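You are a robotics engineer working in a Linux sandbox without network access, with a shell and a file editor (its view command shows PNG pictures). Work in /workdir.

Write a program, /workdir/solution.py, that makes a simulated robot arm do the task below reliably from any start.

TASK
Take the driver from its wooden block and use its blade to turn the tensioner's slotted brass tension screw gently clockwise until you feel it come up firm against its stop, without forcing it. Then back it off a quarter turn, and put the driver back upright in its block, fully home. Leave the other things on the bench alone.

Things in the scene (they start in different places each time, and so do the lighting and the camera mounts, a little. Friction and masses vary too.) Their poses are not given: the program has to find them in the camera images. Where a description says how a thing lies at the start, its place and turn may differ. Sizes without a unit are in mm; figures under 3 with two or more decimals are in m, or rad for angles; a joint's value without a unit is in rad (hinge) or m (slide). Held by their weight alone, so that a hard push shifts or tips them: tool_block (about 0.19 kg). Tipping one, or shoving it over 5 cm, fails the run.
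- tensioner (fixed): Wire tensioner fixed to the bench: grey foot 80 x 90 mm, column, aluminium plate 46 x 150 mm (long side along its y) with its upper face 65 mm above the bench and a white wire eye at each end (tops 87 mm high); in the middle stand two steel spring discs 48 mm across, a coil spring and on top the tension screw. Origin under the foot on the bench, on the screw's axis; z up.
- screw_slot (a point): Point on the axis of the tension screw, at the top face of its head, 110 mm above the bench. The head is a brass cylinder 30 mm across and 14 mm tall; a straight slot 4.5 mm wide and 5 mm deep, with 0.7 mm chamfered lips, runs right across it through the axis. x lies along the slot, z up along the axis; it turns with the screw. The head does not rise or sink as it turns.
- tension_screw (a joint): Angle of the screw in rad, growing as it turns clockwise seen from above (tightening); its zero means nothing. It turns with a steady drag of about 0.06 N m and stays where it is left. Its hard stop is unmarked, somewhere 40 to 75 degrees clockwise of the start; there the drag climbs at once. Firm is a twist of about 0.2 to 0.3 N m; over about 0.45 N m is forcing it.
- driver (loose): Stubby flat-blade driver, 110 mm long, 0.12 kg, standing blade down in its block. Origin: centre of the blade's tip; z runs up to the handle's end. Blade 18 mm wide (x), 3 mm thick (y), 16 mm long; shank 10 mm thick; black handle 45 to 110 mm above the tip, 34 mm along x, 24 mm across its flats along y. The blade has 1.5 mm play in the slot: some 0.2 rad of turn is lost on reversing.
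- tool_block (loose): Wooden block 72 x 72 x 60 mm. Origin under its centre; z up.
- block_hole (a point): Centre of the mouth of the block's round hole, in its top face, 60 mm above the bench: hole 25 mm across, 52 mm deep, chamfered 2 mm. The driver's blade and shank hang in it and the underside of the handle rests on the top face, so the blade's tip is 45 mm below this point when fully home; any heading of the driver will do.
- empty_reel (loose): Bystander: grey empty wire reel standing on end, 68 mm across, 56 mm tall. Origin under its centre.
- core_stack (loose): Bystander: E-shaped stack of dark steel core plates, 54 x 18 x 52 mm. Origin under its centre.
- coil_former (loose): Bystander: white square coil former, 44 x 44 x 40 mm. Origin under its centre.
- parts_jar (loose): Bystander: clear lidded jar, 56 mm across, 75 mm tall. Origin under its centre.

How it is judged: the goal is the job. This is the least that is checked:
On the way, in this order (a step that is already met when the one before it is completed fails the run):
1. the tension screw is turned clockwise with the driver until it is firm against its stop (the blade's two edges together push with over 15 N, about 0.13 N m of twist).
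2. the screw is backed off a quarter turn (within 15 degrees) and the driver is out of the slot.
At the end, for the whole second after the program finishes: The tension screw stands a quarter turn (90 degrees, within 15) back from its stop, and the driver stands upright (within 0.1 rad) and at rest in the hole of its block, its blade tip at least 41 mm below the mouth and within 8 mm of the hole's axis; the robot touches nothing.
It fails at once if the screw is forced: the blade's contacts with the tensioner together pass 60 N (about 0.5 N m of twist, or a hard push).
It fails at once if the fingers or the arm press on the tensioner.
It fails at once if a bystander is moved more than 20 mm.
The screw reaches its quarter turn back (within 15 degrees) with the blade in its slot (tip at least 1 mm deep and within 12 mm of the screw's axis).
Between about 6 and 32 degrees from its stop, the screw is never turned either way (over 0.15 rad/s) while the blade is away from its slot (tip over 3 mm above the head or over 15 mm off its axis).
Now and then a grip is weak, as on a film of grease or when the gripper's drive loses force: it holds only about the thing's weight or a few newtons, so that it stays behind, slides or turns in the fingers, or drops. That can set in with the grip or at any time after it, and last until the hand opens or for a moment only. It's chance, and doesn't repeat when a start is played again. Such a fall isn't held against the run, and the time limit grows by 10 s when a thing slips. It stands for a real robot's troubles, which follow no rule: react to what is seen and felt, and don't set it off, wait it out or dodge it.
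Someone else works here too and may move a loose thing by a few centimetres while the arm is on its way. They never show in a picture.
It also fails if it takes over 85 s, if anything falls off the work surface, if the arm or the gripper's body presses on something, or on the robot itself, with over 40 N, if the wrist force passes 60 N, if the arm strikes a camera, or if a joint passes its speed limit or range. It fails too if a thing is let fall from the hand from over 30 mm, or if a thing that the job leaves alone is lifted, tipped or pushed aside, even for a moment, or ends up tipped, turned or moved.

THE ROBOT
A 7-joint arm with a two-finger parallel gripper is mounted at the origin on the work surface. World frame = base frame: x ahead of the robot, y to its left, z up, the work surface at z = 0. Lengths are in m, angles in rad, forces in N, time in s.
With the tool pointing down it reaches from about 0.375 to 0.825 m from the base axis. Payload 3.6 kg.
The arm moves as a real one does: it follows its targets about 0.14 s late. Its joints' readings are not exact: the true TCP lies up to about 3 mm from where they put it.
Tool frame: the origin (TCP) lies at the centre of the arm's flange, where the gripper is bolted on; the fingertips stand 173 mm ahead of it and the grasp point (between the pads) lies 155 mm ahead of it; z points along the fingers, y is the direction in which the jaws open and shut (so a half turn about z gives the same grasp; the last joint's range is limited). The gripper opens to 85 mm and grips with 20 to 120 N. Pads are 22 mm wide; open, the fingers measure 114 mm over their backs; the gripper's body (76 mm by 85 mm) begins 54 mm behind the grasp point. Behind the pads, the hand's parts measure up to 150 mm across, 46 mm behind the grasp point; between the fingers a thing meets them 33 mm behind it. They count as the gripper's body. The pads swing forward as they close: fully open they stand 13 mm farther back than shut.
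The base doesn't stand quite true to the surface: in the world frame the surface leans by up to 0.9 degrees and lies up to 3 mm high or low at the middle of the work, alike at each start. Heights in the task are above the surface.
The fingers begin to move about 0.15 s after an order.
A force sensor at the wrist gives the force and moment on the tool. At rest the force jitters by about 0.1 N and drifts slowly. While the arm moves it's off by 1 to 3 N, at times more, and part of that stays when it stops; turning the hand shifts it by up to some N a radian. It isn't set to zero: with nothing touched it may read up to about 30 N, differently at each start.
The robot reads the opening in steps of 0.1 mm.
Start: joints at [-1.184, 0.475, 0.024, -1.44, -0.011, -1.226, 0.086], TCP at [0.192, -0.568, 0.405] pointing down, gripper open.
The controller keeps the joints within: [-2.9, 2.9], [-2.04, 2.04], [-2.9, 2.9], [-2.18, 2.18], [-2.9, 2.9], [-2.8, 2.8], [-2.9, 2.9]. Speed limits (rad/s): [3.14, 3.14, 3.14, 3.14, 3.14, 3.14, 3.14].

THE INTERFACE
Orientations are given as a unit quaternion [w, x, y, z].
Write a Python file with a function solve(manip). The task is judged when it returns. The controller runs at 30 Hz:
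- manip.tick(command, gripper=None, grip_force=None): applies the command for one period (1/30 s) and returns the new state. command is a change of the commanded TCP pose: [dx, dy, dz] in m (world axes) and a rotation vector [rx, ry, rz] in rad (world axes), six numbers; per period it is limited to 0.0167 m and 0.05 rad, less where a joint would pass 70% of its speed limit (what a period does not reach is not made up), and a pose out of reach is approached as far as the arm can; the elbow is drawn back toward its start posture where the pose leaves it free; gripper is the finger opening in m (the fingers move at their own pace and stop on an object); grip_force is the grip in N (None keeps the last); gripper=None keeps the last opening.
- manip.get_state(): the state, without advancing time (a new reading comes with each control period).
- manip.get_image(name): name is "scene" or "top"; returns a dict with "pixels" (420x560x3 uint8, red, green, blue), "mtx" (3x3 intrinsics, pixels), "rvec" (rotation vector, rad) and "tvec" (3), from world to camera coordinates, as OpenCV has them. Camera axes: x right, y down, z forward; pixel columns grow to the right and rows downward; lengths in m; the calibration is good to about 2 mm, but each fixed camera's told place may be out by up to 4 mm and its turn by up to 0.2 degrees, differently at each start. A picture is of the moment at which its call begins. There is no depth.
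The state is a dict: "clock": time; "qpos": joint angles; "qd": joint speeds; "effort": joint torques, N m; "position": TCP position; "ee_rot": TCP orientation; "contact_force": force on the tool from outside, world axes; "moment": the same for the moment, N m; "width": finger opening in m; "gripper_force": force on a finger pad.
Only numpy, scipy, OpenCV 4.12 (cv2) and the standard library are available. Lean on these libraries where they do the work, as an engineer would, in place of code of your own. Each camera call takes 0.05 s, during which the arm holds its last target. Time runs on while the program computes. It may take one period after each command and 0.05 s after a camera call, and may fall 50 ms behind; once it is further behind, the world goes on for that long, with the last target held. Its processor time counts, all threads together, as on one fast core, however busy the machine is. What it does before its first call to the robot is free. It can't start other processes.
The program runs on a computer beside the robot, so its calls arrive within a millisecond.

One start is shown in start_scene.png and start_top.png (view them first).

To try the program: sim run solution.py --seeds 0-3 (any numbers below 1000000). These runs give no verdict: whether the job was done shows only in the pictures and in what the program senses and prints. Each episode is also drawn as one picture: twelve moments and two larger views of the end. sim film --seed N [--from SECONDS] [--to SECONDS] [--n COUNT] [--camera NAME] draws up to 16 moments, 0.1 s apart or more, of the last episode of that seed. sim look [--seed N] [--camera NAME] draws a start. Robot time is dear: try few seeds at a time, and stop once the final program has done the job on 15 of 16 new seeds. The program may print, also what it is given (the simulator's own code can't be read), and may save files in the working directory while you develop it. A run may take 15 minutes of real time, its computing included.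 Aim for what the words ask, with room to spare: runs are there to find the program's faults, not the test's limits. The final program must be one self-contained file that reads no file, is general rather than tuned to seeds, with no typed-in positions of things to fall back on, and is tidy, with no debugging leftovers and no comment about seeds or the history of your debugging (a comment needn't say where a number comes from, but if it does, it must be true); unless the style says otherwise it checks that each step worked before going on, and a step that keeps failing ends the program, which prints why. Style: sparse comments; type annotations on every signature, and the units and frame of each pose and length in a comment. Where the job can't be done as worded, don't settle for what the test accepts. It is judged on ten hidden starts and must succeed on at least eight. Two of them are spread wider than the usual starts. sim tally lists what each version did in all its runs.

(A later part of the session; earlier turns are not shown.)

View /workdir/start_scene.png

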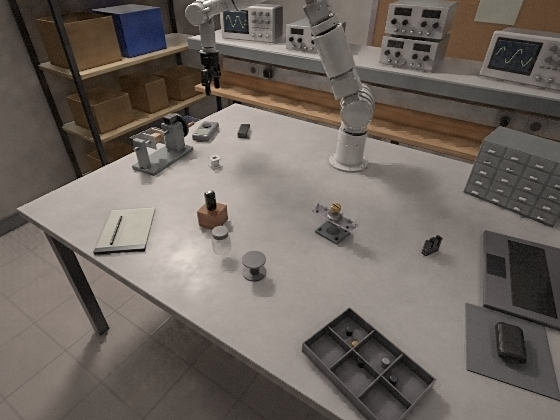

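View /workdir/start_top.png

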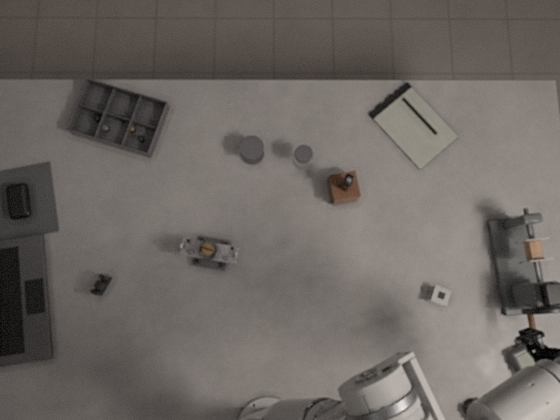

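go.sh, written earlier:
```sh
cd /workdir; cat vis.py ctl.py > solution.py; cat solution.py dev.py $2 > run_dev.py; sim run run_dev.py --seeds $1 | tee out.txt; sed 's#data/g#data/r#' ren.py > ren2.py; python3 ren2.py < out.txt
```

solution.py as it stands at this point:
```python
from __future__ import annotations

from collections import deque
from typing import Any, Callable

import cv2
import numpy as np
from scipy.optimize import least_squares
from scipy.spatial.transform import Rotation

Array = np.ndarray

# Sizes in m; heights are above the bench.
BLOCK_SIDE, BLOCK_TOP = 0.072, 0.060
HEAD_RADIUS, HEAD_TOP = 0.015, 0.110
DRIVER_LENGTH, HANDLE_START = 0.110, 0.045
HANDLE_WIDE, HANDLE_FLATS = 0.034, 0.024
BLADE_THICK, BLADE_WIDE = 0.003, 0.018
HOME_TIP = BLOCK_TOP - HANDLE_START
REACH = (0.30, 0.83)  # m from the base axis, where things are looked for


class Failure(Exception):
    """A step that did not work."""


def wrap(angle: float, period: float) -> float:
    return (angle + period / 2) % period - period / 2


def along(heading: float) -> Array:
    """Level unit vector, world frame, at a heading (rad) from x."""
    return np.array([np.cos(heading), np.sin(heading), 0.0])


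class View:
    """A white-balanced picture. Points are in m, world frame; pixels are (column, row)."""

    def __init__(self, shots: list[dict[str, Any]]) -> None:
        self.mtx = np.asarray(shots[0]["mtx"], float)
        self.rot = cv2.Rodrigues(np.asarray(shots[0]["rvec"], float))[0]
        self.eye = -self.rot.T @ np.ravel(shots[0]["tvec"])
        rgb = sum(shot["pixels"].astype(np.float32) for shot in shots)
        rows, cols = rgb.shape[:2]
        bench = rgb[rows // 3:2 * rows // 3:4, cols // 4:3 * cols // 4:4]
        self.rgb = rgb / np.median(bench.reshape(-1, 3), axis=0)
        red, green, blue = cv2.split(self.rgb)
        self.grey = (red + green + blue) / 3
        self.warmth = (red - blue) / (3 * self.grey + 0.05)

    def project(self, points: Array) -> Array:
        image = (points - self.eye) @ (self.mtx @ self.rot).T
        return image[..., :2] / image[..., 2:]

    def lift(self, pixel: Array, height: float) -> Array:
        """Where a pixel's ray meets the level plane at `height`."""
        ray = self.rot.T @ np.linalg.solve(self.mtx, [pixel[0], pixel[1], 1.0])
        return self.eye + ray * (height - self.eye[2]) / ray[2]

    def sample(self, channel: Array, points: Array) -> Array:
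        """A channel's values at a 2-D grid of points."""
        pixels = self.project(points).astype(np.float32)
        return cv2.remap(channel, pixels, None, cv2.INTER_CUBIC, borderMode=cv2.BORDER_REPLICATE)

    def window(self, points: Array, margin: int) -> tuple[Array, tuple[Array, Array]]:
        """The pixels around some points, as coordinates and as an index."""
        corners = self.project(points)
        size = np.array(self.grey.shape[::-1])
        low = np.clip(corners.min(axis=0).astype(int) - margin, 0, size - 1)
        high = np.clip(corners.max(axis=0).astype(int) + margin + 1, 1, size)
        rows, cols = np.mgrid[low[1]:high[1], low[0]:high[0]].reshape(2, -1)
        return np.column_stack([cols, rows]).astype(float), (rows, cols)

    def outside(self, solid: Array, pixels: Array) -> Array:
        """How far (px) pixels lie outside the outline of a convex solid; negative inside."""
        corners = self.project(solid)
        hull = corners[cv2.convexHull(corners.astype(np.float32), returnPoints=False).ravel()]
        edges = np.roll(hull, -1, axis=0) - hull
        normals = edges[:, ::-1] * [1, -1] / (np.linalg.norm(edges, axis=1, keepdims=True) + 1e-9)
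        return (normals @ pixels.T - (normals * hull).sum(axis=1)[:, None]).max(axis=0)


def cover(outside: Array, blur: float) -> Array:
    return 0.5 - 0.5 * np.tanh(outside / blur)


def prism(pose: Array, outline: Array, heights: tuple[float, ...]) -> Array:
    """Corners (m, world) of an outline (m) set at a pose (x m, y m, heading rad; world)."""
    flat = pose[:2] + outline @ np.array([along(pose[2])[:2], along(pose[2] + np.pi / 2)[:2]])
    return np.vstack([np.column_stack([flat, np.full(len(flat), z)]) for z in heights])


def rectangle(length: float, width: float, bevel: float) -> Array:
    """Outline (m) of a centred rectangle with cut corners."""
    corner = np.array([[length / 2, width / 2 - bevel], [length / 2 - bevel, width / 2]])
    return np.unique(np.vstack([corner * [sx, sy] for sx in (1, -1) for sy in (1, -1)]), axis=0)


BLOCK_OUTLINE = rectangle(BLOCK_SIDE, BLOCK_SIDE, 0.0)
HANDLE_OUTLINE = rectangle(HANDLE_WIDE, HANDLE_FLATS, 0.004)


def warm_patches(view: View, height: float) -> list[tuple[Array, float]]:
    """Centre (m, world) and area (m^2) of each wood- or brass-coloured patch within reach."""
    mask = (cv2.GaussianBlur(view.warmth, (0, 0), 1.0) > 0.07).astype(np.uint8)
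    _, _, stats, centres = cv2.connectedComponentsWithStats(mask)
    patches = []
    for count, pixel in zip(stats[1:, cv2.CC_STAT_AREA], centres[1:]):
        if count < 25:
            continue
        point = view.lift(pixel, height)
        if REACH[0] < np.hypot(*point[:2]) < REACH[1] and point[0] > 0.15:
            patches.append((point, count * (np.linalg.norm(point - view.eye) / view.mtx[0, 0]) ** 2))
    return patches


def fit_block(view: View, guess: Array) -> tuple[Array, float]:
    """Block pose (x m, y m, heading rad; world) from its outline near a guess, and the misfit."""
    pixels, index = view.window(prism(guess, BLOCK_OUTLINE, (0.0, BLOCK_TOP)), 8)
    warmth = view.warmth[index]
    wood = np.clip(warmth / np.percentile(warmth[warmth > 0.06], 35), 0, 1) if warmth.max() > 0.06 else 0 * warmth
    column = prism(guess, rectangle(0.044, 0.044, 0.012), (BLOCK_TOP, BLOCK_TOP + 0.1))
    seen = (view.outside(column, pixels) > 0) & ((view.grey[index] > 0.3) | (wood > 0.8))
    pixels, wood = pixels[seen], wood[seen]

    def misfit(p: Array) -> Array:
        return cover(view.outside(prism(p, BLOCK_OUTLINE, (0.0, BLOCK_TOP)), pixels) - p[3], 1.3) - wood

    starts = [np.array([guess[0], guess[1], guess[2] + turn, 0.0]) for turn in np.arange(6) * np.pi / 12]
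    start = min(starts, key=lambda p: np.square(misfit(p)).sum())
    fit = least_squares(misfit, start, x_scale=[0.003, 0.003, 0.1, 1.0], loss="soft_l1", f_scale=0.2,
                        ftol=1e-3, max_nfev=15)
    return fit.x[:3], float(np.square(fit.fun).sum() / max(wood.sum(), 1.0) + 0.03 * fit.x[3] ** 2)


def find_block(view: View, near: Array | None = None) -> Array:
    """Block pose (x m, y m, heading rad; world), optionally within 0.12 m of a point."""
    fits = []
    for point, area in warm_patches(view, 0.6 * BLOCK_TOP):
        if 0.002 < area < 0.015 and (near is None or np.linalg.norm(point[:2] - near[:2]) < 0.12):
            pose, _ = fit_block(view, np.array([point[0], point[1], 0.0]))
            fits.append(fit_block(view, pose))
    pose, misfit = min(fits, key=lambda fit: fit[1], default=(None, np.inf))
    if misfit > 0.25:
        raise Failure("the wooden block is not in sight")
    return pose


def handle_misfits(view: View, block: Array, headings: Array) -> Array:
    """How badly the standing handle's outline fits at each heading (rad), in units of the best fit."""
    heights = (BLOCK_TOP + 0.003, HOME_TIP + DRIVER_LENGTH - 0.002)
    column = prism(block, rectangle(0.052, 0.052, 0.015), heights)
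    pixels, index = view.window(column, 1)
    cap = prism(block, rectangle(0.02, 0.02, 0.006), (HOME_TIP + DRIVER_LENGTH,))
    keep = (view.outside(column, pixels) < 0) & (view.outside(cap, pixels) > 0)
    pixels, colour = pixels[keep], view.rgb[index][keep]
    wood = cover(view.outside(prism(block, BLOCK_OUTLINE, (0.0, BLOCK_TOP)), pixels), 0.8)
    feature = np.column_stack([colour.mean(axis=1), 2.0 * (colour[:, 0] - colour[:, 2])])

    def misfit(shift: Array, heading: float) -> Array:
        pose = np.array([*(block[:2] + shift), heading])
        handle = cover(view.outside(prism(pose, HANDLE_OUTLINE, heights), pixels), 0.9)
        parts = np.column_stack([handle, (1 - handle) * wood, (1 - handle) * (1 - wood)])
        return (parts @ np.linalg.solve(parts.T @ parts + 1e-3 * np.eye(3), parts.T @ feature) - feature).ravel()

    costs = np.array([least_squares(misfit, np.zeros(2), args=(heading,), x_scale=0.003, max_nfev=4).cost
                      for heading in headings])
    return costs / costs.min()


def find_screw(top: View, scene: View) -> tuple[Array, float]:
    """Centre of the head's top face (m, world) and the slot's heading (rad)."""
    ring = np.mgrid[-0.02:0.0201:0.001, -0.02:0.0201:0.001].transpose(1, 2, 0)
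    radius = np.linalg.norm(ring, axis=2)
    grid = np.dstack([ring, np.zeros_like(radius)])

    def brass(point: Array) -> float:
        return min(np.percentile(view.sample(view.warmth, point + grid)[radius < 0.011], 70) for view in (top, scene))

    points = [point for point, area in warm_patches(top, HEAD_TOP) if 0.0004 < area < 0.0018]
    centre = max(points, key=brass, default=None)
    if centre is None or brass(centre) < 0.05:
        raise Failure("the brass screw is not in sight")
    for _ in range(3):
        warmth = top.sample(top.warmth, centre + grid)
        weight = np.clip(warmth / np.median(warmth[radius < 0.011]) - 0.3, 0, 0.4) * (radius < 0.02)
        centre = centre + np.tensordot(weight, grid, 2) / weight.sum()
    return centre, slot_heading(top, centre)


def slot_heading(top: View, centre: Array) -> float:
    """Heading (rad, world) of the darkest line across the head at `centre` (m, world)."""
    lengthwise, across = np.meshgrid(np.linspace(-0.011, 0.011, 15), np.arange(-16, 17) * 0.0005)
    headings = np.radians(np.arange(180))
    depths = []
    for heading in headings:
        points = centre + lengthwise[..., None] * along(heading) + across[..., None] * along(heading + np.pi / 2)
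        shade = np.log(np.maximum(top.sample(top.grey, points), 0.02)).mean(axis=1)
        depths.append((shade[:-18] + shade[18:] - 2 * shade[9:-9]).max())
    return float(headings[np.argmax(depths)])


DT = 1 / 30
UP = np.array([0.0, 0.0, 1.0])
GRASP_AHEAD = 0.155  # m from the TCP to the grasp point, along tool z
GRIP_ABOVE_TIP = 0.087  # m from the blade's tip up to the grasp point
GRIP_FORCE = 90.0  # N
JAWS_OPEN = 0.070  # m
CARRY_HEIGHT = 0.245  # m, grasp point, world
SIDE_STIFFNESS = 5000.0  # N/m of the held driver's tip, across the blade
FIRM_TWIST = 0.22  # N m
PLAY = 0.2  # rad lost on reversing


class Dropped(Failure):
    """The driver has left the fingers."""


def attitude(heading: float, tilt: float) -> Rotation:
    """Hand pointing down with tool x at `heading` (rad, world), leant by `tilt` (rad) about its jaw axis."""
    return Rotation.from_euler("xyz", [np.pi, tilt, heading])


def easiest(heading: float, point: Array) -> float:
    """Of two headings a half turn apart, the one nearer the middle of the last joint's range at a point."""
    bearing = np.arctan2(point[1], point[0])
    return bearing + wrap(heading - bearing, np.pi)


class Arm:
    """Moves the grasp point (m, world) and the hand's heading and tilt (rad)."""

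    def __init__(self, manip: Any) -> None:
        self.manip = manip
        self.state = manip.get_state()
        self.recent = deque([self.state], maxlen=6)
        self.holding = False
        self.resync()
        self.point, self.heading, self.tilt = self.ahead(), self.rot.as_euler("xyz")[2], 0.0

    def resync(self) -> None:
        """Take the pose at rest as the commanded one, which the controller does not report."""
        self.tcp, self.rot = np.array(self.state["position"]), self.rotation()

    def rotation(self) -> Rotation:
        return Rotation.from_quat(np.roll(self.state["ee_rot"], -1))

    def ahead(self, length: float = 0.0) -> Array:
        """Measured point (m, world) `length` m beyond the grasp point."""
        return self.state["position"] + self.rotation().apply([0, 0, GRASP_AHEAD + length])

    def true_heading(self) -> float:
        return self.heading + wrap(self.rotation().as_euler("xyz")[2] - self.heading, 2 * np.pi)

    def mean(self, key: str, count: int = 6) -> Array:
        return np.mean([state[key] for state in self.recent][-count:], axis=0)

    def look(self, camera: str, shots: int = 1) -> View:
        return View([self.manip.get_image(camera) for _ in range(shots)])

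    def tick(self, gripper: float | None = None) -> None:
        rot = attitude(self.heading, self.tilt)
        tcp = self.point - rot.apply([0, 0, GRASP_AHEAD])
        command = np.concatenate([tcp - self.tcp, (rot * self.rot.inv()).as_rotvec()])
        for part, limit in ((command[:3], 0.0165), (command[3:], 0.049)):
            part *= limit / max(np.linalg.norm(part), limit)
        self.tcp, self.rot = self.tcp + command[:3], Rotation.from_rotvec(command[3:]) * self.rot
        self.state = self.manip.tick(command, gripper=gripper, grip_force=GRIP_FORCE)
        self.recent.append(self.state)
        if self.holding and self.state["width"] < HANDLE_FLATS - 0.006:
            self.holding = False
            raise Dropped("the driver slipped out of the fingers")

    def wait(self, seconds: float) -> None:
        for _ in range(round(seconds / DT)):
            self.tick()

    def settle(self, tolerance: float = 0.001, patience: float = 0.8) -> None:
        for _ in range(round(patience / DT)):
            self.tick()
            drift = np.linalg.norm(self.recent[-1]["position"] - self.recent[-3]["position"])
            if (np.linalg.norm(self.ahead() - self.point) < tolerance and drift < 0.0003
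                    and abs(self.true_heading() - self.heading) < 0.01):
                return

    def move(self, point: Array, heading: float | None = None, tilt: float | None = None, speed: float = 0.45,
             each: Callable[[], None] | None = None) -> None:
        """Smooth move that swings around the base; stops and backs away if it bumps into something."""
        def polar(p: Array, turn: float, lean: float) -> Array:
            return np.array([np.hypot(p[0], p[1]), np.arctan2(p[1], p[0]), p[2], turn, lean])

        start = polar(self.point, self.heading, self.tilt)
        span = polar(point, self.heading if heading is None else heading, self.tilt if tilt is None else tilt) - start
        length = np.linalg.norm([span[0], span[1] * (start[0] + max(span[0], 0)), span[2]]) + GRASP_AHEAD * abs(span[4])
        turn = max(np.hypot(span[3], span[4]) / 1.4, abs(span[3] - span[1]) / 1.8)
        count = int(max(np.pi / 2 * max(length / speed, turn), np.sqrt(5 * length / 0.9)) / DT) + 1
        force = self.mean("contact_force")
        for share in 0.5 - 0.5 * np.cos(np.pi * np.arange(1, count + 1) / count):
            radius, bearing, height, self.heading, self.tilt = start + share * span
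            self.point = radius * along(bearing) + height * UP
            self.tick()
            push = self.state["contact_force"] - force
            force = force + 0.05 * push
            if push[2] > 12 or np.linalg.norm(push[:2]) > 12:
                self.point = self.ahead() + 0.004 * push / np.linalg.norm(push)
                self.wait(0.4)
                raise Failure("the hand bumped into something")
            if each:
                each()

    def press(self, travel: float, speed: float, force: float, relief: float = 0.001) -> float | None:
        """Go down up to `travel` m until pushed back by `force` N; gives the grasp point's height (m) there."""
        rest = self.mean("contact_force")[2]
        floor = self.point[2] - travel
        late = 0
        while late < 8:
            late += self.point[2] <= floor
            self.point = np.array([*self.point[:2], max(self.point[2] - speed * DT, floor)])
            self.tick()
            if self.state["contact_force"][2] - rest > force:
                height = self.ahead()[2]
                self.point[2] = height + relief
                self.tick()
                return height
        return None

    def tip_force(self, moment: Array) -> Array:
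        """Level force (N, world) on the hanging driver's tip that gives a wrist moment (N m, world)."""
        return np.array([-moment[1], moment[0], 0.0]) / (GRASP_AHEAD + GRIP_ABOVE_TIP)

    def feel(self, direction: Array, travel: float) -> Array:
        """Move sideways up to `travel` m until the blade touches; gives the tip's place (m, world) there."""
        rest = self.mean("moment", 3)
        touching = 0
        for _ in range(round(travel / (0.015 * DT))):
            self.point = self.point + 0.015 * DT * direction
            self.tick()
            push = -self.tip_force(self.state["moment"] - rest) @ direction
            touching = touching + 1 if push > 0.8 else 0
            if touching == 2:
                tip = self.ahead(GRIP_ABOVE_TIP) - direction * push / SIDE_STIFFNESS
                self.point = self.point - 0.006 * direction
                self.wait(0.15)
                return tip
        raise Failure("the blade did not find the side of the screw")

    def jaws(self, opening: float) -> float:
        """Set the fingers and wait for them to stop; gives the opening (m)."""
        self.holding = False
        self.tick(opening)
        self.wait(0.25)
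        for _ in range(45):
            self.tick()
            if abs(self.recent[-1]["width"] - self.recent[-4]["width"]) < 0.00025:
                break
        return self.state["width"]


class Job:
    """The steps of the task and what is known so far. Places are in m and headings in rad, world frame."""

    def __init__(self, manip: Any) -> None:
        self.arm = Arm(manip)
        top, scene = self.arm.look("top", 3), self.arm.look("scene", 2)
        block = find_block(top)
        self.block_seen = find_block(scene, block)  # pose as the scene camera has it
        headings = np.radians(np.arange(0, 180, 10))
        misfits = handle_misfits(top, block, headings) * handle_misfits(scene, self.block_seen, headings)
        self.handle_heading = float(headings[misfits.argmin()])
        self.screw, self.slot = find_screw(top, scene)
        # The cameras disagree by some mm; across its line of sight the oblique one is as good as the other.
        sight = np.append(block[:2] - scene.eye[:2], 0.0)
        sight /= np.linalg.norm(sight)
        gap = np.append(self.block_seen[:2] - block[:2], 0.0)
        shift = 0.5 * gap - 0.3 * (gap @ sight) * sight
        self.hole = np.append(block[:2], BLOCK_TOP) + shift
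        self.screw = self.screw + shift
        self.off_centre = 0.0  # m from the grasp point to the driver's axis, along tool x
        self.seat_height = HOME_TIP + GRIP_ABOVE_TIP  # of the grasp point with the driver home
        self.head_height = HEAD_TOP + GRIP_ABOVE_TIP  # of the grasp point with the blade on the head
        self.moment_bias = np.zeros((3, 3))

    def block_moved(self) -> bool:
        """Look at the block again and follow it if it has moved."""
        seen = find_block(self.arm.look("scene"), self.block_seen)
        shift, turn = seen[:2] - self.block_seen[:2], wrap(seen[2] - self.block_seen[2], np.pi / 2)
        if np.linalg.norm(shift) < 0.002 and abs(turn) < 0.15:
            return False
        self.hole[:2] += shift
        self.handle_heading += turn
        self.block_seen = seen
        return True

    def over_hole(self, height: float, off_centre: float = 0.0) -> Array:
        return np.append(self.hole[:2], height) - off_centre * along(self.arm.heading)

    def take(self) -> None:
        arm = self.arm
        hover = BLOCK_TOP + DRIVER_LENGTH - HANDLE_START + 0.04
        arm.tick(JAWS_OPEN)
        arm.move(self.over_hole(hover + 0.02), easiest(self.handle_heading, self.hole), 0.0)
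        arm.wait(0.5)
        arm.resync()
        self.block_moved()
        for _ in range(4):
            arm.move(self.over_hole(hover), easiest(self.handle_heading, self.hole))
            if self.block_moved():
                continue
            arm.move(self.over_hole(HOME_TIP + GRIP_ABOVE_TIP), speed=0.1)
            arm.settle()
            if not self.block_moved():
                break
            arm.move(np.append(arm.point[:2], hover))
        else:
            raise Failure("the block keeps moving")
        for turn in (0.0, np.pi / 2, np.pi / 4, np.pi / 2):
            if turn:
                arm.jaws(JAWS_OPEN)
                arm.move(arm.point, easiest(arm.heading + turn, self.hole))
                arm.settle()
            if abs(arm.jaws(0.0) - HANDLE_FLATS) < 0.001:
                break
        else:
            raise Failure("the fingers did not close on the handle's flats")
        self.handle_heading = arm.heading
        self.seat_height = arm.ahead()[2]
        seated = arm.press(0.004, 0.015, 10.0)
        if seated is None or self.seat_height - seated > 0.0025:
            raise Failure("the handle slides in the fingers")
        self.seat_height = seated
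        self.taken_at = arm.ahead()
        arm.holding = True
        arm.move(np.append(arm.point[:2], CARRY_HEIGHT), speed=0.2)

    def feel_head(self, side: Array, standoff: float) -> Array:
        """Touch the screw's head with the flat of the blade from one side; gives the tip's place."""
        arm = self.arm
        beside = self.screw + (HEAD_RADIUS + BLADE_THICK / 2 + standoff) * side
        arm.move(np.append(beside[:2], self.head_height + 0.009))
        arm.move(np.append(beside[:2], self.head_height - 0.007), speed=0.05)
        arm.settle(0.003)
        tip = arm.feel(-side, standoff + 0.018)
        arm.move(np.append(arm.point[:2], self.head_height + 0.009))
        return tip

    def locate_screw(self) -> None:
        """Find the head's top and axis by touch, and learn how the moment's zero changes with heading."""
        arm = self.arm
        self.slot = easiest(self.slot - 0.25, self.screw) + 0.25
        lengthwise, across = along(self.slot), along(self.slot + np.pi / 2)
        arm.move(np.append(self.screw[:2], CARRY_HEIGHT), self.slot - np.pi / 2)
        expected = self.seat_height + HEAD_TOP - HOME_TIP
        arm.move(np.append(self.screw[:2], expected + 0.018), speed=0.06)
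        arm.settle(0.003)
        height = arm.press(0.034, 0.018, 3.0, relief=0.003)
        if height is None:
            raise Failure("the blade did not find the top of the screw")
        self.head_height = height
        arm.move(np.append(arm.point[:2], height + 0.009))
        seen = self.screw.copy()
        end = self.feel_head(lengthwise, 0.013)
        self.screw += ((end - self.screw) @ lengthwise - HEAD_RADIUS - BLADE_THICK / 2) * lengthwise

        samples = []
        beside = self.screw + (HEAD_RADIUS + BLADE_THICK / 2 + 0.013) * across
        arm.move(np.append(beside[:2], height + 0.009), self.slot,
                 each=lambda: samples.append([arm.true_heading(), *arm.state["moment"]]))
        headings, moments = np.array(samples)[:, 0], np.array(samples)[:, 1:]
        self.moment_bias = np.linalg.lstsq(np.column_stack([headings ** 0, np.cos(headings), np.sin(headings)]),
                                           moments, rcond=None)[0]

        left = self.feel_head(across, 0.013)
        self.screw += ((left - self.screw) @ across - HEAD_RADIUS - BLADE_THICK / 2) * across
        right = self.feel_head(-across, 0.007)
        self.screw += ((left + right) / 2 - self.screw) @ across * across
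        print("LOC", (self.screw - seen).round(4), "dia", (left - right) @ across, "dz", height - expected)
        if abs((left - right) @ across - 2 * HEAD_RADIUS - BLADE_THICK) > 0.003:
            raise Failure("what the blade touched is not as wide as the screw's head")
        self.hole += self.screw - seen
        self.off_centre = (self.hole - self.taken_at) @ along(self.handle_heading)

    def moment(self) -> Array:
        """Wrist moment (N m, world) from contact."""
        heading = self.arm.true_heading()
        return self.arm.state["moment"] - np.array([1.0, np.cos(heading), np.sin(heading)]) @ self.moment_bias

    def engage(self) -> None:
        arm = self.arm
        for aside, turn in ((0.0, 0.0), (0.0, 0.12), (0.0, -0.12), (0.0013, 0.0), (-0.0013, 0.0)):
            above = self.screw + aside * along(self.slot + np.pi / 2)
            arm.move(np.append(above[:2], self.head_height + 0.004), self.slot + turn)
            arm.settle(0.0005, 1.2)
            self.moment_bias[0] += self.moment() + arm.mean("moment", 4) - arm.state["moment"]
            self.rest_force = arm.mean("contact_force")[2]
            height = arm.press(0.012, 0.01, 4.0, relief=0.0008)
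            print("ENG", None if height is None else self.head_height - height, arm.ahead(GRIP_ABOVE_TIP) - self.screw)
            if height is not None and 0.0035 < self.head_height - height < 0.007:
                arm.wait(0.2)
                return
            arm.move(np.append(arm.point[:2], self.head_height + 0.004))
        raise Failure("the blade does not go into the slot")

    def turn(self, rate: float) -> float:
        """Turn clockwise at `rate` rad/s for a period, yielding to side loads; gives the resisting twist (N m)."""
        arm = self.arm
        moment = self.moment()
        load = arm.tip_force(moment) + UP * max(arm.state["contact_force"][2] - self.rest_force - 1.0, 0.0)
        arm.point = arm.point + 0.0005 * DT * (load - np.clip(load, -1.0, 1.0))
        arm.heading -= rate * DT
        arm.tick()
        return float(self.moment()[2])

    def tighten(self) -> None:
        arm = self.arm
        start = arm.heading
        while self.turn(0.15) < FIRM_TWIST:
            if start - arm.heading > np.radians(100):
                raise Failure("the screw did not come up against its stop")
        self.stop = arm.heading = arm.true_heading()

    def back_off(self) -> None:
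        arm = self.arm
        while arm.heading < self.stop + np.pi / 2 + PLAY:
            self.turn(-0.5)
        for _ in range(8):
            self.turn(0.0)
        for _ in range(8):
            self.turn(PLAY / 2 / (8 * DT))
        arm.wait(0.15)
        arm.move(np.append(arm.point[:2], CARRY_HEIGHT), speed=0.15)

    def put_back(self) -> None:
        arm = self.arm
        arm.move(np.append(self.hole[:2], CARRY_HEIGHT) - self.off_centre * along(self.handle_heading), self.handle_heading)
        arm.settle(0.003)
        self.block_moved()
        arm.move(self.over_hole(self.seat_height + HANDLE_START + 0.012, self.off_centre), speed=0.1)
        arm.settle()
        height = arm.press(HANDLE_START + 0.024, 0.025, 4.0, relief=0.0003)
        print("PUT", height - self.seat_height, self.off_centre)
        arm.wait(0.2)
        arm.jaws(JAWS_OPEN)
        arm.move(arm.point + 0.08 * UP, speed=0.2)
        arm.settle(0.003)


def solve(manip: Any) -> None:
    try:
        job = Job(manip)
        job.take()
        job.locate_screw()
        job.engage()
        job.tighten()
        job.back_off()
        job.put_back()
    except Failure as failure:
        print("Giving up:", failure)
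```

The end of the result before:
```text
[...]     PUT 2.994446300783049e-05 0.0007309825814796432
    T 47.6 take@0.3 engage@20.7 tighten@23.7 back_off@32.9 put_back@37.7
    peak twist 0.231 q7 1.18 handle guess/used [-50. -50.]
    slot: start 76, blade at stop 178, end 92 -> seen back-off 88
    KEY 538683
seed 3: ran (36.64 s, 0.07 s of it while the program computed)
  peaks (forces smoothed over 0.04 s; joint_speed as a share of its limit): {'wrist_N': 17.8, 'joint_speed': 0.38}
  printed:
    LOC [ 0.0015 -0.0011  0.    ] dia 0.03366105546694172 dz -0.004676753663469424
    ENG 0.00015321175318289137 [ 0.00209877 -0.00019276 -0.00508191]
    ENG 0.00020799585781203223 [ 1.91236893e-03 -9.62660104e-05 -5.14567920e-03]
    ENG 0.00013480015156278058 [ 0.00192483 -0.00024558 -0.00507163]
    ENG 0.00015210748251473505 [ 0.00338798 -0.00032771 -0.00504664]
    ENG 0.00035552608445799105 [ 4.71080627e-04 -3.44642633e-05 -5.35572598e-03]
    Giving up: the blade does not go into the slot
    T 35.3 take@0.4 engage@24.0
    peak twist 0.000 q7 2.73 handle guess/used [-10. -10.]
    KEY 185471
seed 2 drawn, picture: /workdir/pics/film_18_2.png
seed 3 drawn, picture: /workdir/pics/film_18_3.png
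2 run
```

```bash
cd /workdir; python3 pl.py data/r2.pkl 20 48; cp pl.png pl1.png; python3 pl.py data/r3.pkl 3 30
```

View /workdir/pl1.png

View /workdir/pl.png

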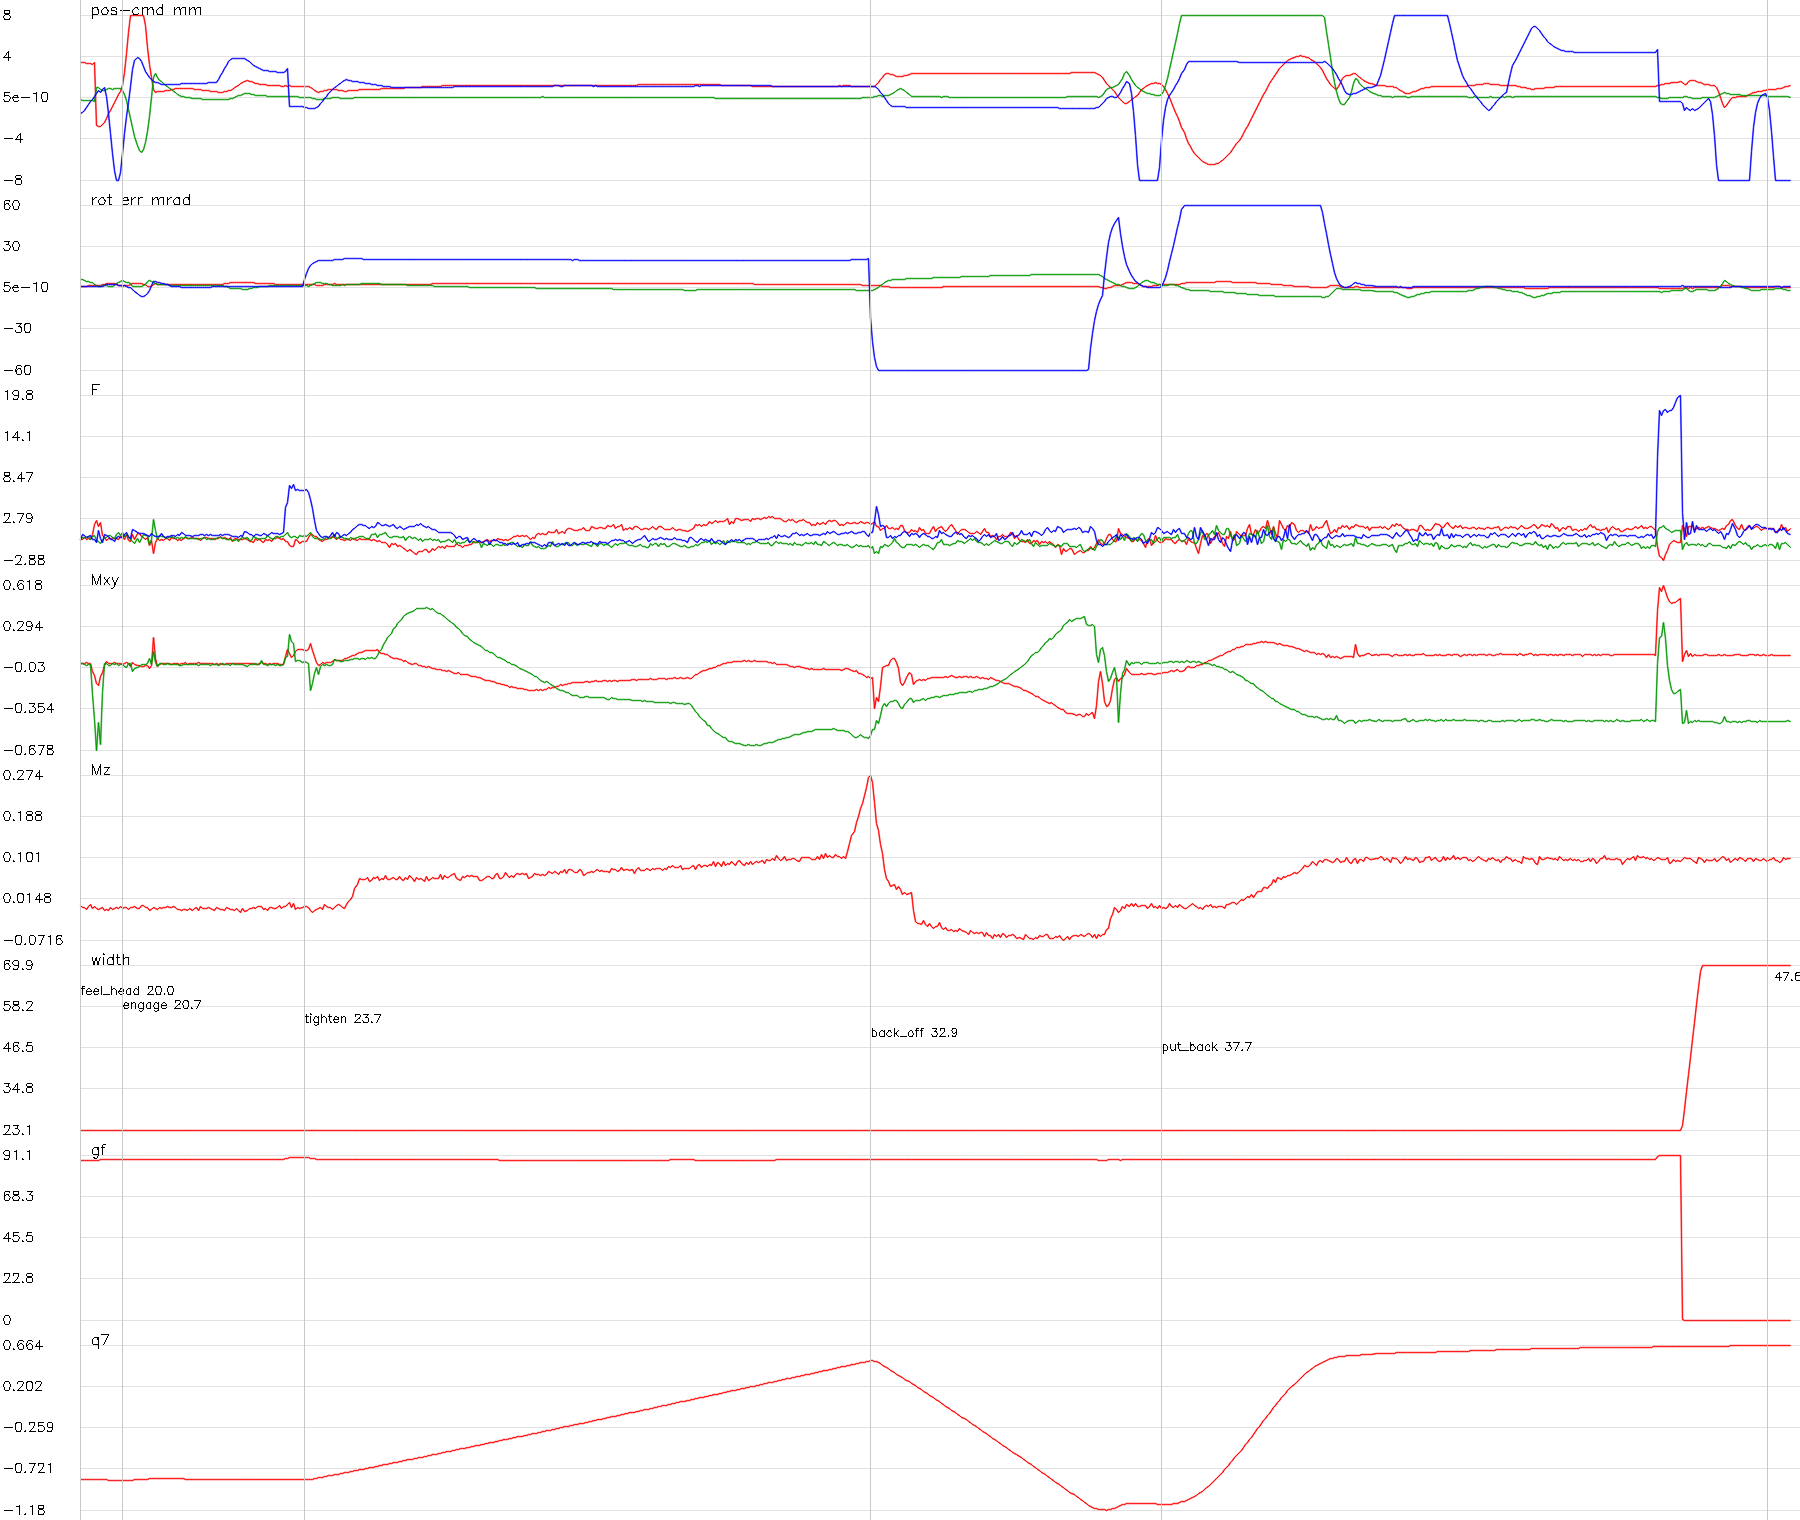

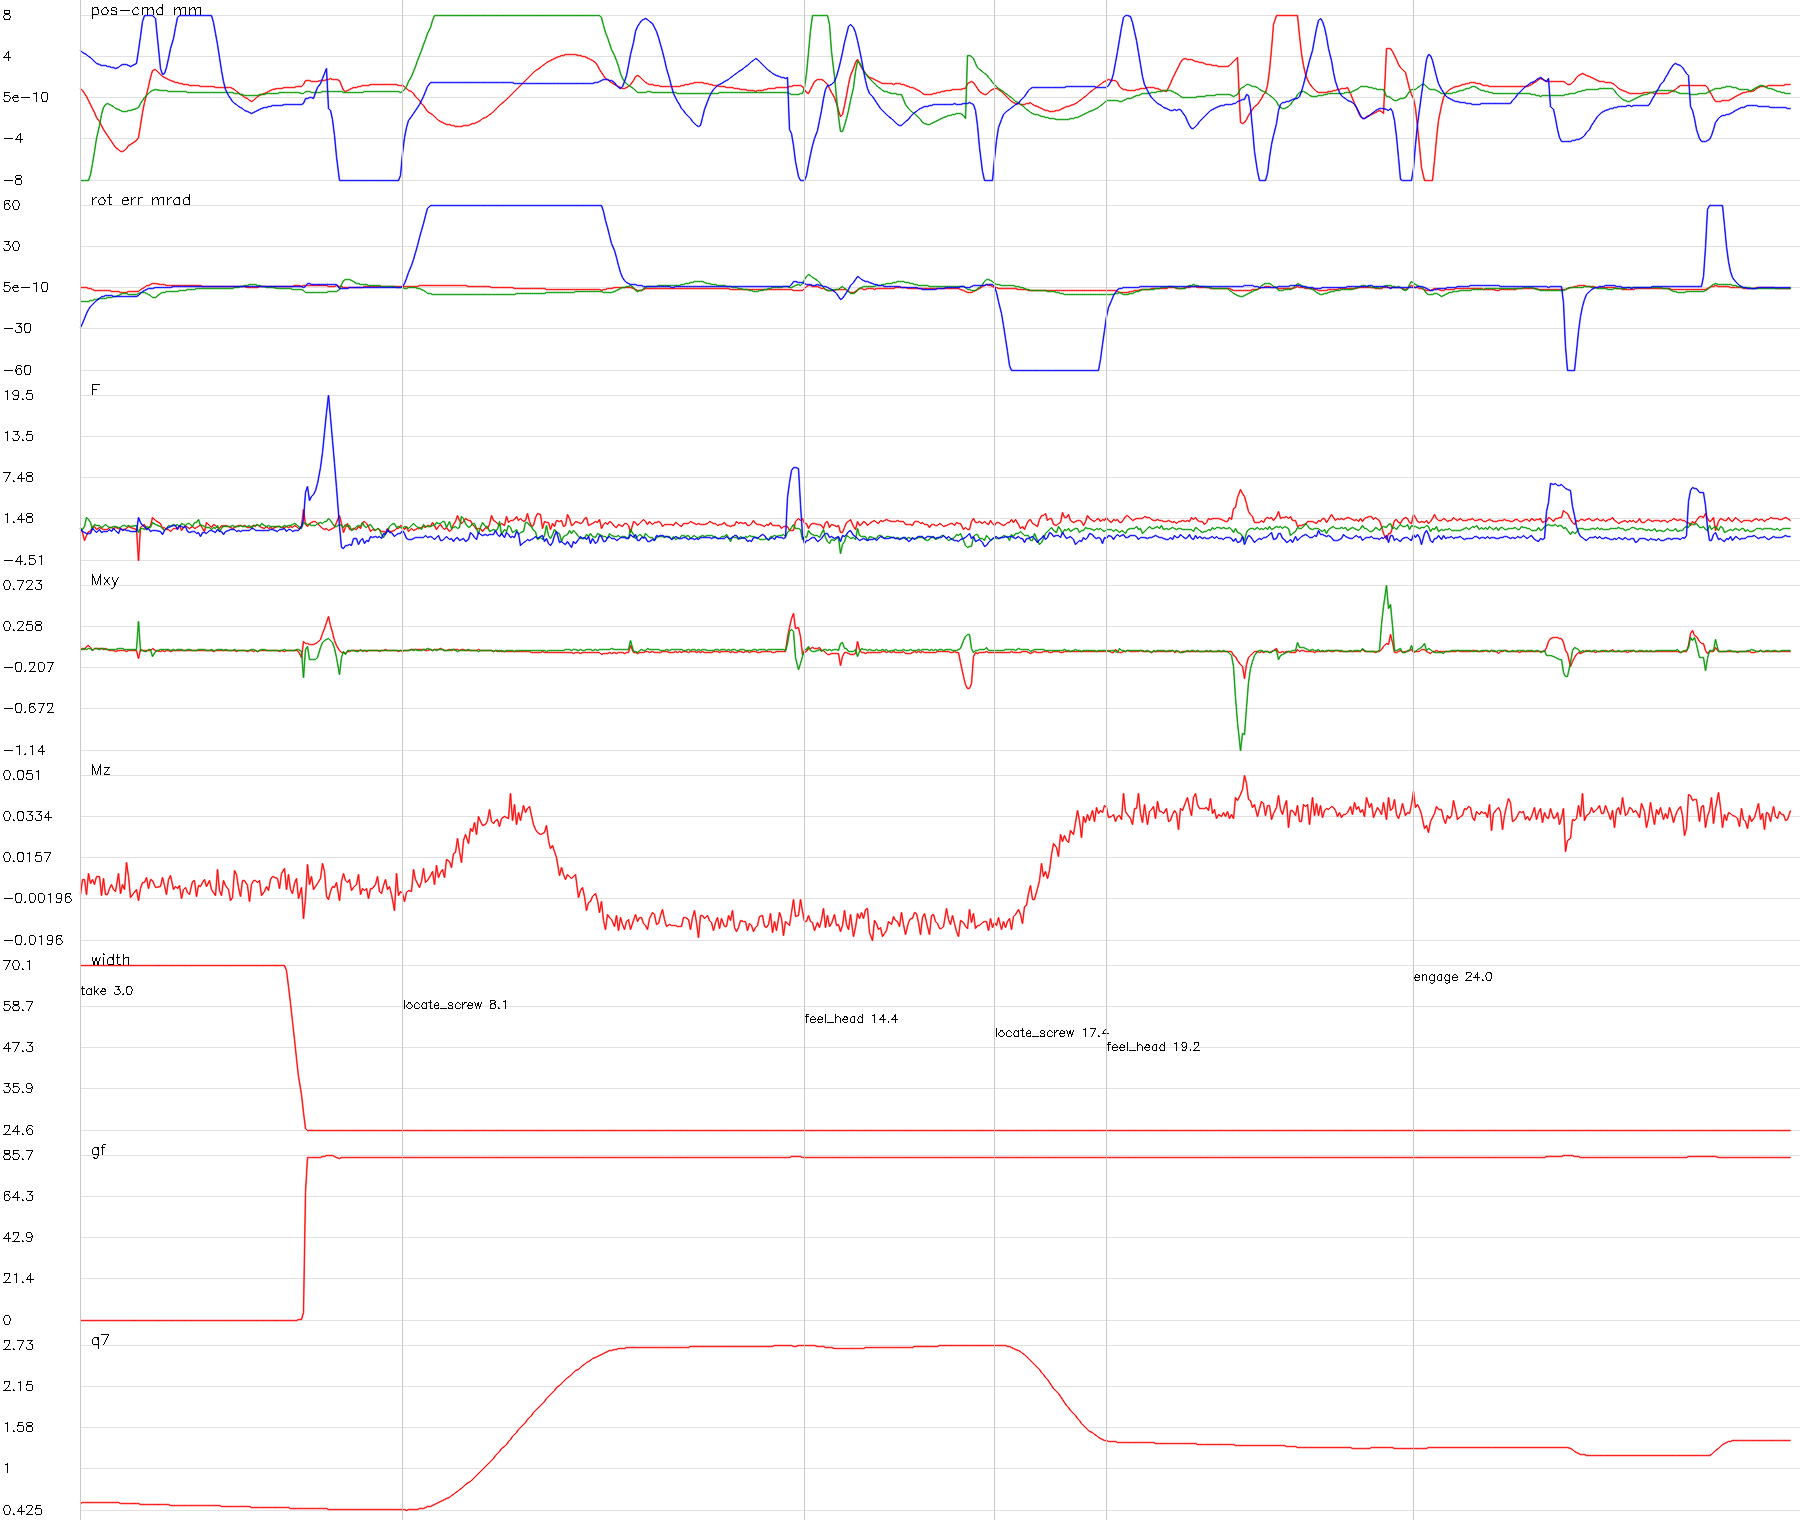

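```bash
cd /workdir; cat > e2.py <<'E'
import numpy as np
def solve(m):
    s=m.get_state(); print(s['position'].round(4))
    for i in range(60):
        s=m.tick(np.zeros(6))
        if i%5==0: print(round(s['clock'],2),(s['position']*1e3).round(2),s['ee_rot'].round(4))
E
sim run e2.py --seeds 3; python3 - <<'E'
import pickle,numpy as np
log,_=pickle.load(open('data/r3.pkl','rb'))
for l in log[::3]:
    if 3.3<l['clock']<6.6 or 12<l['clock']<14.3: print(round(l['clock'],2),(l['cmd']*1e3).round(1),((l['position']-l['cmd'])*1e3).round(2))
E
```

```text
seed 3: ran (3.3 s)
  peaks (forces smoothed over 0.04 s; joint_speed as a share of its limit): {'wrist_N': 0.12, 'joint_speed': 0.0}
  printed:
    [ 0.1955 -0.5677  0.4023]
    0.03 [ 195.58 -567.67  402.26] [-0.0022  0.8143 -0.5805 -0.0023]
    0.2 [ 195.57 -567.69  402.29] [-0.0022  0.8143 -0.5805 -0.0022]
    0.37 [ 195.59 -567.69  402.29] [-0.0022  0.8143 -0.5805 -0.0022]
    0.53 [ 195.59 -567.7   402.3 ] [-0.0022  0.8143 -0.5805 -0.0022]
    0.7 [ 195.58 -567.7   402.3 ] [-0.0021  0.8143 -0.5805 -0.0022]
    0.87 [ 195.58 -567.7   402.3 ] [-0.0022  0.8143 -0.5805 -0.0022]
    1.03 [ 195.59 -567.69  402.3 ] [-0.0021  0.8143 -0.5805 -0.0022]
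    1.2 [ 195.59 -567.7   402.3 ] [-0.0021  0.8143 -0.5805 -0.0022]
    1.37 [ 195.59 -567.7   402.3 ] [-0.0022  0.8143 -0.5805 -0.0022]
    1.53 [ 195.59 -567.7   402.3 ] [-0.0021  0.8143 -0.5805 -0.0022]
    1.7 [ 195.59 -567.69  402.3 ] [-0.0022  0.8143 -0.5805 -0.0022]
    1.87 [ 195.59 -567.7   402.3 ] [-0.0021  0.8143 -0.5805 -0.0022]
seed 3 drawn, picture: /workdir/pics/film_19_3.png
1 run
3.36 [522.5  83.  340. ] [-2.75 -1.67  3.15]
3.46 [522.5  83.  340. ] [-3.72 -0.58  3.02]
3.56 [522.5  83.  340. ] [-4.57 -0.92  2.88]
3.66 [522.5  83.  340. ] [-5.21 -1.28  3.08]
3.76 [522.5  83.  340. ] [-4.91 -1.33  3.2 ]
3.91 [522.5  83.  339.5] [-4.17 -1.09  3.31]
4.01 [522.5  83.  333.1] [-1.49 -0.29  7.34]
4.11 [522.5  83.  324.1] [ 1.09  0.38 10.46]
4.21 [522.5  83.  320. ] [2.68 0.78 7.67]
4.36 [522.5  83.  318.5] [1.92 0.66 2.33]
4.46 [522.5  83.  314. ] [1.66 0.62 4.71]
4.56 [522.5  83.  307. ] [1.44 0.58 7.74]
4.66 [522.5  83.  298.2] [ 1.28  0.55 10.19]
4.76 [522.5  83.  288.5] [ 1.19  0.52 11.67]
4.86 [522.5  83.  278.8] [ 1.13  0.51 12.  ]
4.96 [522.5  83.  270. ] [ 1.08  0.5  11.14]
5.06 [522.5  83.  263. ] [1.05 0.48 9.16]
5.16 [522.5  83.  258.5] [1.02 0.48 6.24]
5.26 [522.5  83.  257. ] [0.99 0.47 2.65]
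5.36 [522.5  83.  257. ] [0.99 0.47 0.23]
5.46 [522.5  83.  257. ] [ 0.76  0.41 -0.56]
5.56 [522.5  83.  257. ] [ 0.34  0.31 -0.98]
5.66 [522.5  83.  257. ] [-0.11  0.21 -1.35]
5.76 [522.5  83.  257. ] [-0.28  0.16 -1.46]
5.86 [522.5  83.  257. ] [ 0.2   0.27 -1.15]
5.96 [522.5  83.  257. ] [ 0.53  0.35 -0.94]
6.06 [522.5  83.  257. ] [ 0.73  0.4  -0.82]
6.21 [522.5  83.  257. ] [ 0.9   0.45 -0.73]
6.31 [522.5  83.  257. ] [ 0.98  0.45 -0.69]
6.41 [522.5  83.  257. ] [ 1.02  0.46 -0.68]
6.51 [522.5  83.  257. ] [ 1.07  0.38 -0.63]
12.01 [ 522.7 -248.3  379.1] [1.27 0.54 7.42]
12.11 [ 522.7 -248.3  374.2] [1.16 0.49 6.38]
12.21 [ 522.7 -248.3  371. ] [1.09 0.47 4.45]
12.31 [ 522.7 -248.3  369.8] [1.04 0.47 1.86]
12.41 [ 522.7 -248.3  369.8] [1.04 0.45 0.01]
12.51 [ 522.7 -248.3  369.8] [ 1.16  0.42 -1.02]
12.61 [ 522.7 -248.3  369.8] [ 1.29  0.4  -1.81]
12.71 [ 522.7 -248.3  369.8] [ 1.43  0.4  -2.51]
12.81 [ 522.7 -248.3  369.8] [ 1.45  0.42 -2.73]
12.91 [ 522.7 -248.3  368. ] [ 1.33  0.39 -0.43]
13.01 [ 522.7 -248.3  366.2] [1.19 0.41 0.76]
13.11 [ 522.7 -248.3  364.4] [1.1  0.44 1.24]
13.21 [ 522.7 -248.3  362.6] [1.02 0.46 1.64]
13.31 [ 522.7 -248.3  360.8] [0.93 0.47 2.07]
13.41 [ 522.7 -248.3  359. ] [0.84 0.47 2.51]
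13.51 [ 522.7 -248.3  357.2] [0.75 0.49 2.98]
13.61 [ 522.7 -248.3  355.4] [0.66 0.51 3.47]
13.71 [ 522.7 -248.3  353.6] [0.65 0.48 3.64]
13.81 [ 522.7 -248.3  351.8] [0.76 0.5  3.02]
13.91 [ 522.7 -248.3  350. ] [0.86 0.49 2.49]
14.01 [ 522.7 -248.3  348.2] [0.93 0.47 2.12]
14.11 [ 522.7 -248.3  346.4] [0.97 0.46 1.91]
14.21 [ 522.7 -248.3  350.1] [ 1.06  0.38 -3.08]
```

```bash
cd /workdir; python3 - <<'E'
s=open('ctl.py').read()
def rep(a,b):
    global s
    assert s.count(a)==1,(a,s.count(a)); s=s.replace(a,b)
rep("SIDE_STIFFNESS = 5000.0","SIDE_STIFFNESS = 6000.0")
rep("""            arm.settle()
            if not self.block_moved():
                break""","""            arm.wait(0.9)
            arm.resync()
            if not self.block_moved():
                break""")
rep("""        arm.wait(0.5)
        arm.resync()
""","""        arm.wait(0.3)
        arm.resync()
""")
rep("HANDLE_FLATS) < 0.001:","HANDLE_FLATS) < 0.002:")
rep("""        arm.move(np.append(self.screw[:2], expected + 0.018), speed=0.06)
        arm.settle(0.003)
        height = arm.press(0.034, 0.018, 3.0, relief=0.003)
""","""        height = arm.press(arm.point[2] - expected + 0.025, 0.025, 3.0, relief=0.003)
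""")
a=s.index("    def engage"); b=s.index("    def put_back")
s=s[:a]+'''    def depth(self) -> float:
        """How far (m) the blade's tip is below the top of the head."""
        return self.head_height - self.arm.ahead()[2]

    def engage(self) -> None:
        """Lower the blade into the slot, wiggling it if it lands on the lips."""
        arm = self.arm
        across = along(self.slot + np.pi / 2)
        arm.move(np.append(self.screw[:2], self.head_height + 0.006), self.slot)
        arm.settle(0.0007, 0.8)
        self.moment_bias[0] += self.moment() + arm.mean("moment", 4) - arm.state["moment"]
        self.rest_force = arm.mean("contact_force")[2]
        arm.press(0.013, 0.01, 3.0, relief=0.0)
        print("ENG", round(self.depth(), 4), (arm.ahead(GRIP_ABOVE_TIP) - self.screw).round(4))
        for time in np.arange(0.0, 6.0, DT):
            if self.depth() > 0.0018:
                break
            spare = 4.0 - (arm.state["contact_force"][2] - self.rest_force)
            aside = (0.0015 + 0.0005 * time) * np.sin(2 * np.pi * time / 2.4)
            arm.point = np.append((self.screw + aside * across)[:2], arm.point[2] - 0.0008 * DT * spare)
            arm.heading = self.slot + (0.1 + 0.03 * time) * np.sin(2 * np.pi * time / 0.7)
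            arm.tick()
        if time > 0:
            arm.point[:2], arm.heading = self.screw[:2], arm.true_heading()
            for _ in range(25):
                self.turn(0.0, push=5.0)
            print("WIGGLE", time, self.depth())
        if not 0.0035 < self.depth() < 0.0065:
            raise Failure("the blade does not go into the slot")

    def turn(self, rate: float, push: float = 0.0) -> float:
        """One period of turning clockwise at `rate` rad/s, yielding to loads other than `push` N downward.

        Gives the twist (N m) that resists clockwise turning.
        """
        arm = self.arm
        side = arm.tip_force(self.moment())
        excess = arm.state["contact_force"][2] - self.rest_force - push
        give = side - np.clip(side, -1.0, 1.0) + UP * (2 * excess if push else max(excess - 2.0, 0.0))
        arm.point = arm.point + 0.0005 * DT * give
        arm.heading -= rate * DT
        arm.tick()
        return float(self.moment()[2])

    def tighten(self) -> None:
        arm = self.arm
        start = arm.heading
        while self.turn(0.25) < FIRM_TWIST:
            if start - arm.heading > np.radians(100):
                raise Failure("the screw did not come up against its stop")
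        self.stop = arm.heading = arm.true_heading()

    def back_off(self) -> None:
        arm = self.arm
        while arm.heading < self.stop + np.pi / 2 + PLAY:
            self.turn(-0.6)
        for _ in range(8):
            self.turn(0.0)
        for _ in range(6):
            self.turn(PLAY / 2 / (6 * DT))
        arm.wait(0.15)
        arm.move(np.append(arm.point[:2], CARRY_HEIGHT), speed=0.15)

'''+s[b:]
rep("""self.seat_height + HANDLE_START + 0.012, self.off_centre), speed=0.1)
        arm.settle()
        height = arm.press(HANDLE_START + 0.024, 0.025, 4.0, relief=0.0003)""","""self.seat_height + HANDLE_START + 0.035, self.off_centre), speed=0.15)
        height = arm.press(HANDLE_START + 0.05, 0.03, 4.0)""")
open('ctl.py','w').write(s)
s=open('dev.py').read()
rep("        if T<78","""        hold=[l for l in log if l['width']<.03 and l['gripper_force']>0]; print('grip force min/med',np.percentile([l['gripper_force'] for l in hold],[2,50]).round(),'width',np.percentile([l['width'] for l in hold],[2,50,98]).round(4))
        if T<78""")
open('dev.py','w').write(s)
E
bash go.sh 3-10 | grep -v "drawn\|KEY"
```

```text
seed 3: ran (12.31 s, 0.06 s of it while the program computed)
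  peaks (forces smoothed over 0.04 s; joint_speed as a share of its limit): {'wrist_N': 3.18, 'joint_speed': 0.22}
  printed:
    Giving up: the handle slides in the fingers
    T 7.1 take@0.3
    peak twist 0.000 q7 0.53 handle guess/used [-10. -10.]
    grip force min/med [2. 5.] width [0.0231 0.0239 0.0272]
seed 4: ran (44.93 s, 0.06 s of it while the program computed)
  peaks (forces smoothed over 0.04 s; joint_speed as a share of its limit): {'wrist_N': 18.01, 'joint_speed': 0.41}
  printed:
    LOC [0.003  0.0004 0.    ] dia 0.033268189389210286 dz 0.00444344137357755
    ENG 0.0049 [0.0005 0.0001 0.0001]
    PUT 0.0001273329630677167 0.001318463244863849
    T 40.6 take@0.3 engage@20.3 tighten@22.4 back_off@27.9 put_back@32.0
    peak twist 0.280 q7 1.32 handle guess/used [-40. -40.]
    grip force min/med [83. 83.] width [0.0239 0.0239 0.0239]
    slot: start 70, blade at stop 173, end 96 -> seen back-off 97
seed 5: ran (18.63 s, 0.07 s of it while the program computed)
  peaks (forces smoothed over 0.04 s; joint_speed as a share of its limit): {'wrist_N': 16.19, 'joint_speed': 0.34}
  printed:
    Giving up: the hand bumped into something
    T 17.3 take@0.3
    peak twist 0.000 q7 2.70 handle guess/used [-70. -70.]
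    grip force min/med [86. 86.] width [0.0236 0.0236 0.0236]
seed 6: ran (19.08 s, 0.07 s of it while the program computed)
  peaks (forces smoothed over 0.04 s; joint_speed as a share of its limit): {'wrist_N': 10.21, 'joint_speed': 0.38}
  printed:
    Giving up: the fingers did not close on the handle's flats
    T 14.8 take@0.3
    peak twist 0.000 q7 1.44 handle guess/used [70. 70.]
    grip force min/med [ 4. 80.] width [0.0273 0.0273 0.0294]
seed 7: ran (46.56 s, 0.06 s of it while the program computed)
  peaks (forces smoothed over 0.04 s; joint_speed as a share of its limit): {'wrist_N': 18.67, 'joint_speed': 0.56}
  printed:
    LOC [ 0.0047 -0.0028  0.    ] dia 0.03352465109099705 dz -0.006187498400839014
    ENG 0.005 [ 0.0004 -0.0002 -0.0114]
    PUT 9.433790623031291e-05 0.004891747488570797
    T 41.2 take@0.3 engage@22.6 tighten@24.5 back_off@29.2 put_back@33.4
    peak twist 0.275 q7 2.05 handle guess/used [0. 0.]
    grip force min/med [88. 89.] width [0.0231 0.0231 0.0231]
    slot: start 71, blade at stop 6, end 102 -> seen back-off 90
seed 8: ran (45.06 s, 0.06 s of it while the program computed)
  peaks (forces smoothed over 0.04 s; joint_speed as a share of its limit): {'wrist_N': 24.81, 'joint_speed': 0.42}
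  printed:
    LOC [-0.0015 -0.0012  0.    ] dia 0.03358931800078358 dz 0.007268776208288336
    ENG 0.0048 [ 0.0002 -0.      0.0019]
    PUT 4.599956667411531e-05 -0.0009259331728305678
    T 40.9 take@0.3 engage@20.8 tighten@22.9 back_off@27.7 put_back@31.8
    peak twist 0.272 q7 1.61 handle guess/used [-50. -50.]
    grip force min/med [88. 89.] width [0.0231 0.0231 0.0231]
    slot: start 105, blade at stop 39, end 132 -> seen back-off 87
seed 9: ran (27.93 s, 0.07 s of it while the program computed)
  peaks (forces smoothed over 0.04 s; joint_speed as a share of its limit): {'wrist_N': 14.73, 'joint_speed': 0.39}
  printed:
    LOC [-0.0014 -0.0039  0.    ] dia 0.03369543027197004 dz -0.003987768193386337
    ENG 0.0007 [ 0.0006 -0.0001 -0.0045]
    WIGGLE 1.6666666666666667 0.0017716487982394613
    Giving up: the blade does not go into the slot
    T 26.6 take@0.3 engage@22.3
    peak twist 0.000 q7 2.50 handle guess/used [-60. -60.]
    grip force min/med [82. 82.] width [0.0256 0.0258 0.0258]
seed 10: ran (43.26 s, 0.06 s of it while the program computed)
  peaks (forces smoothed over 0.04 s; joint_speed as a share of its limit): {'wrist_N': 18.1, 'joint_speed': 0.56}
  printed:
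    LOC [ 0.0001 -0.0002  0.    ] dia 0.03342440867937156 dz 0.009352068403948949
    ENG 0.005 [-0.0001 -0.      0.0044]
    PUT 0.003218693774098058 -0.00016017049049208033
    T 38.9 take@0.3 engage@20.5 tighten@22.8 back_off@27.0 put_back@31.0
    peak twist 0.284 q7 1.37 handle guess/used [40. 40.]
    grip force min/med [87. 91.] width [0.0228 0.0228 0.0231]
    slot: start 60, blade at stop 2, end 95 -> seen back-off 87
8 run
```

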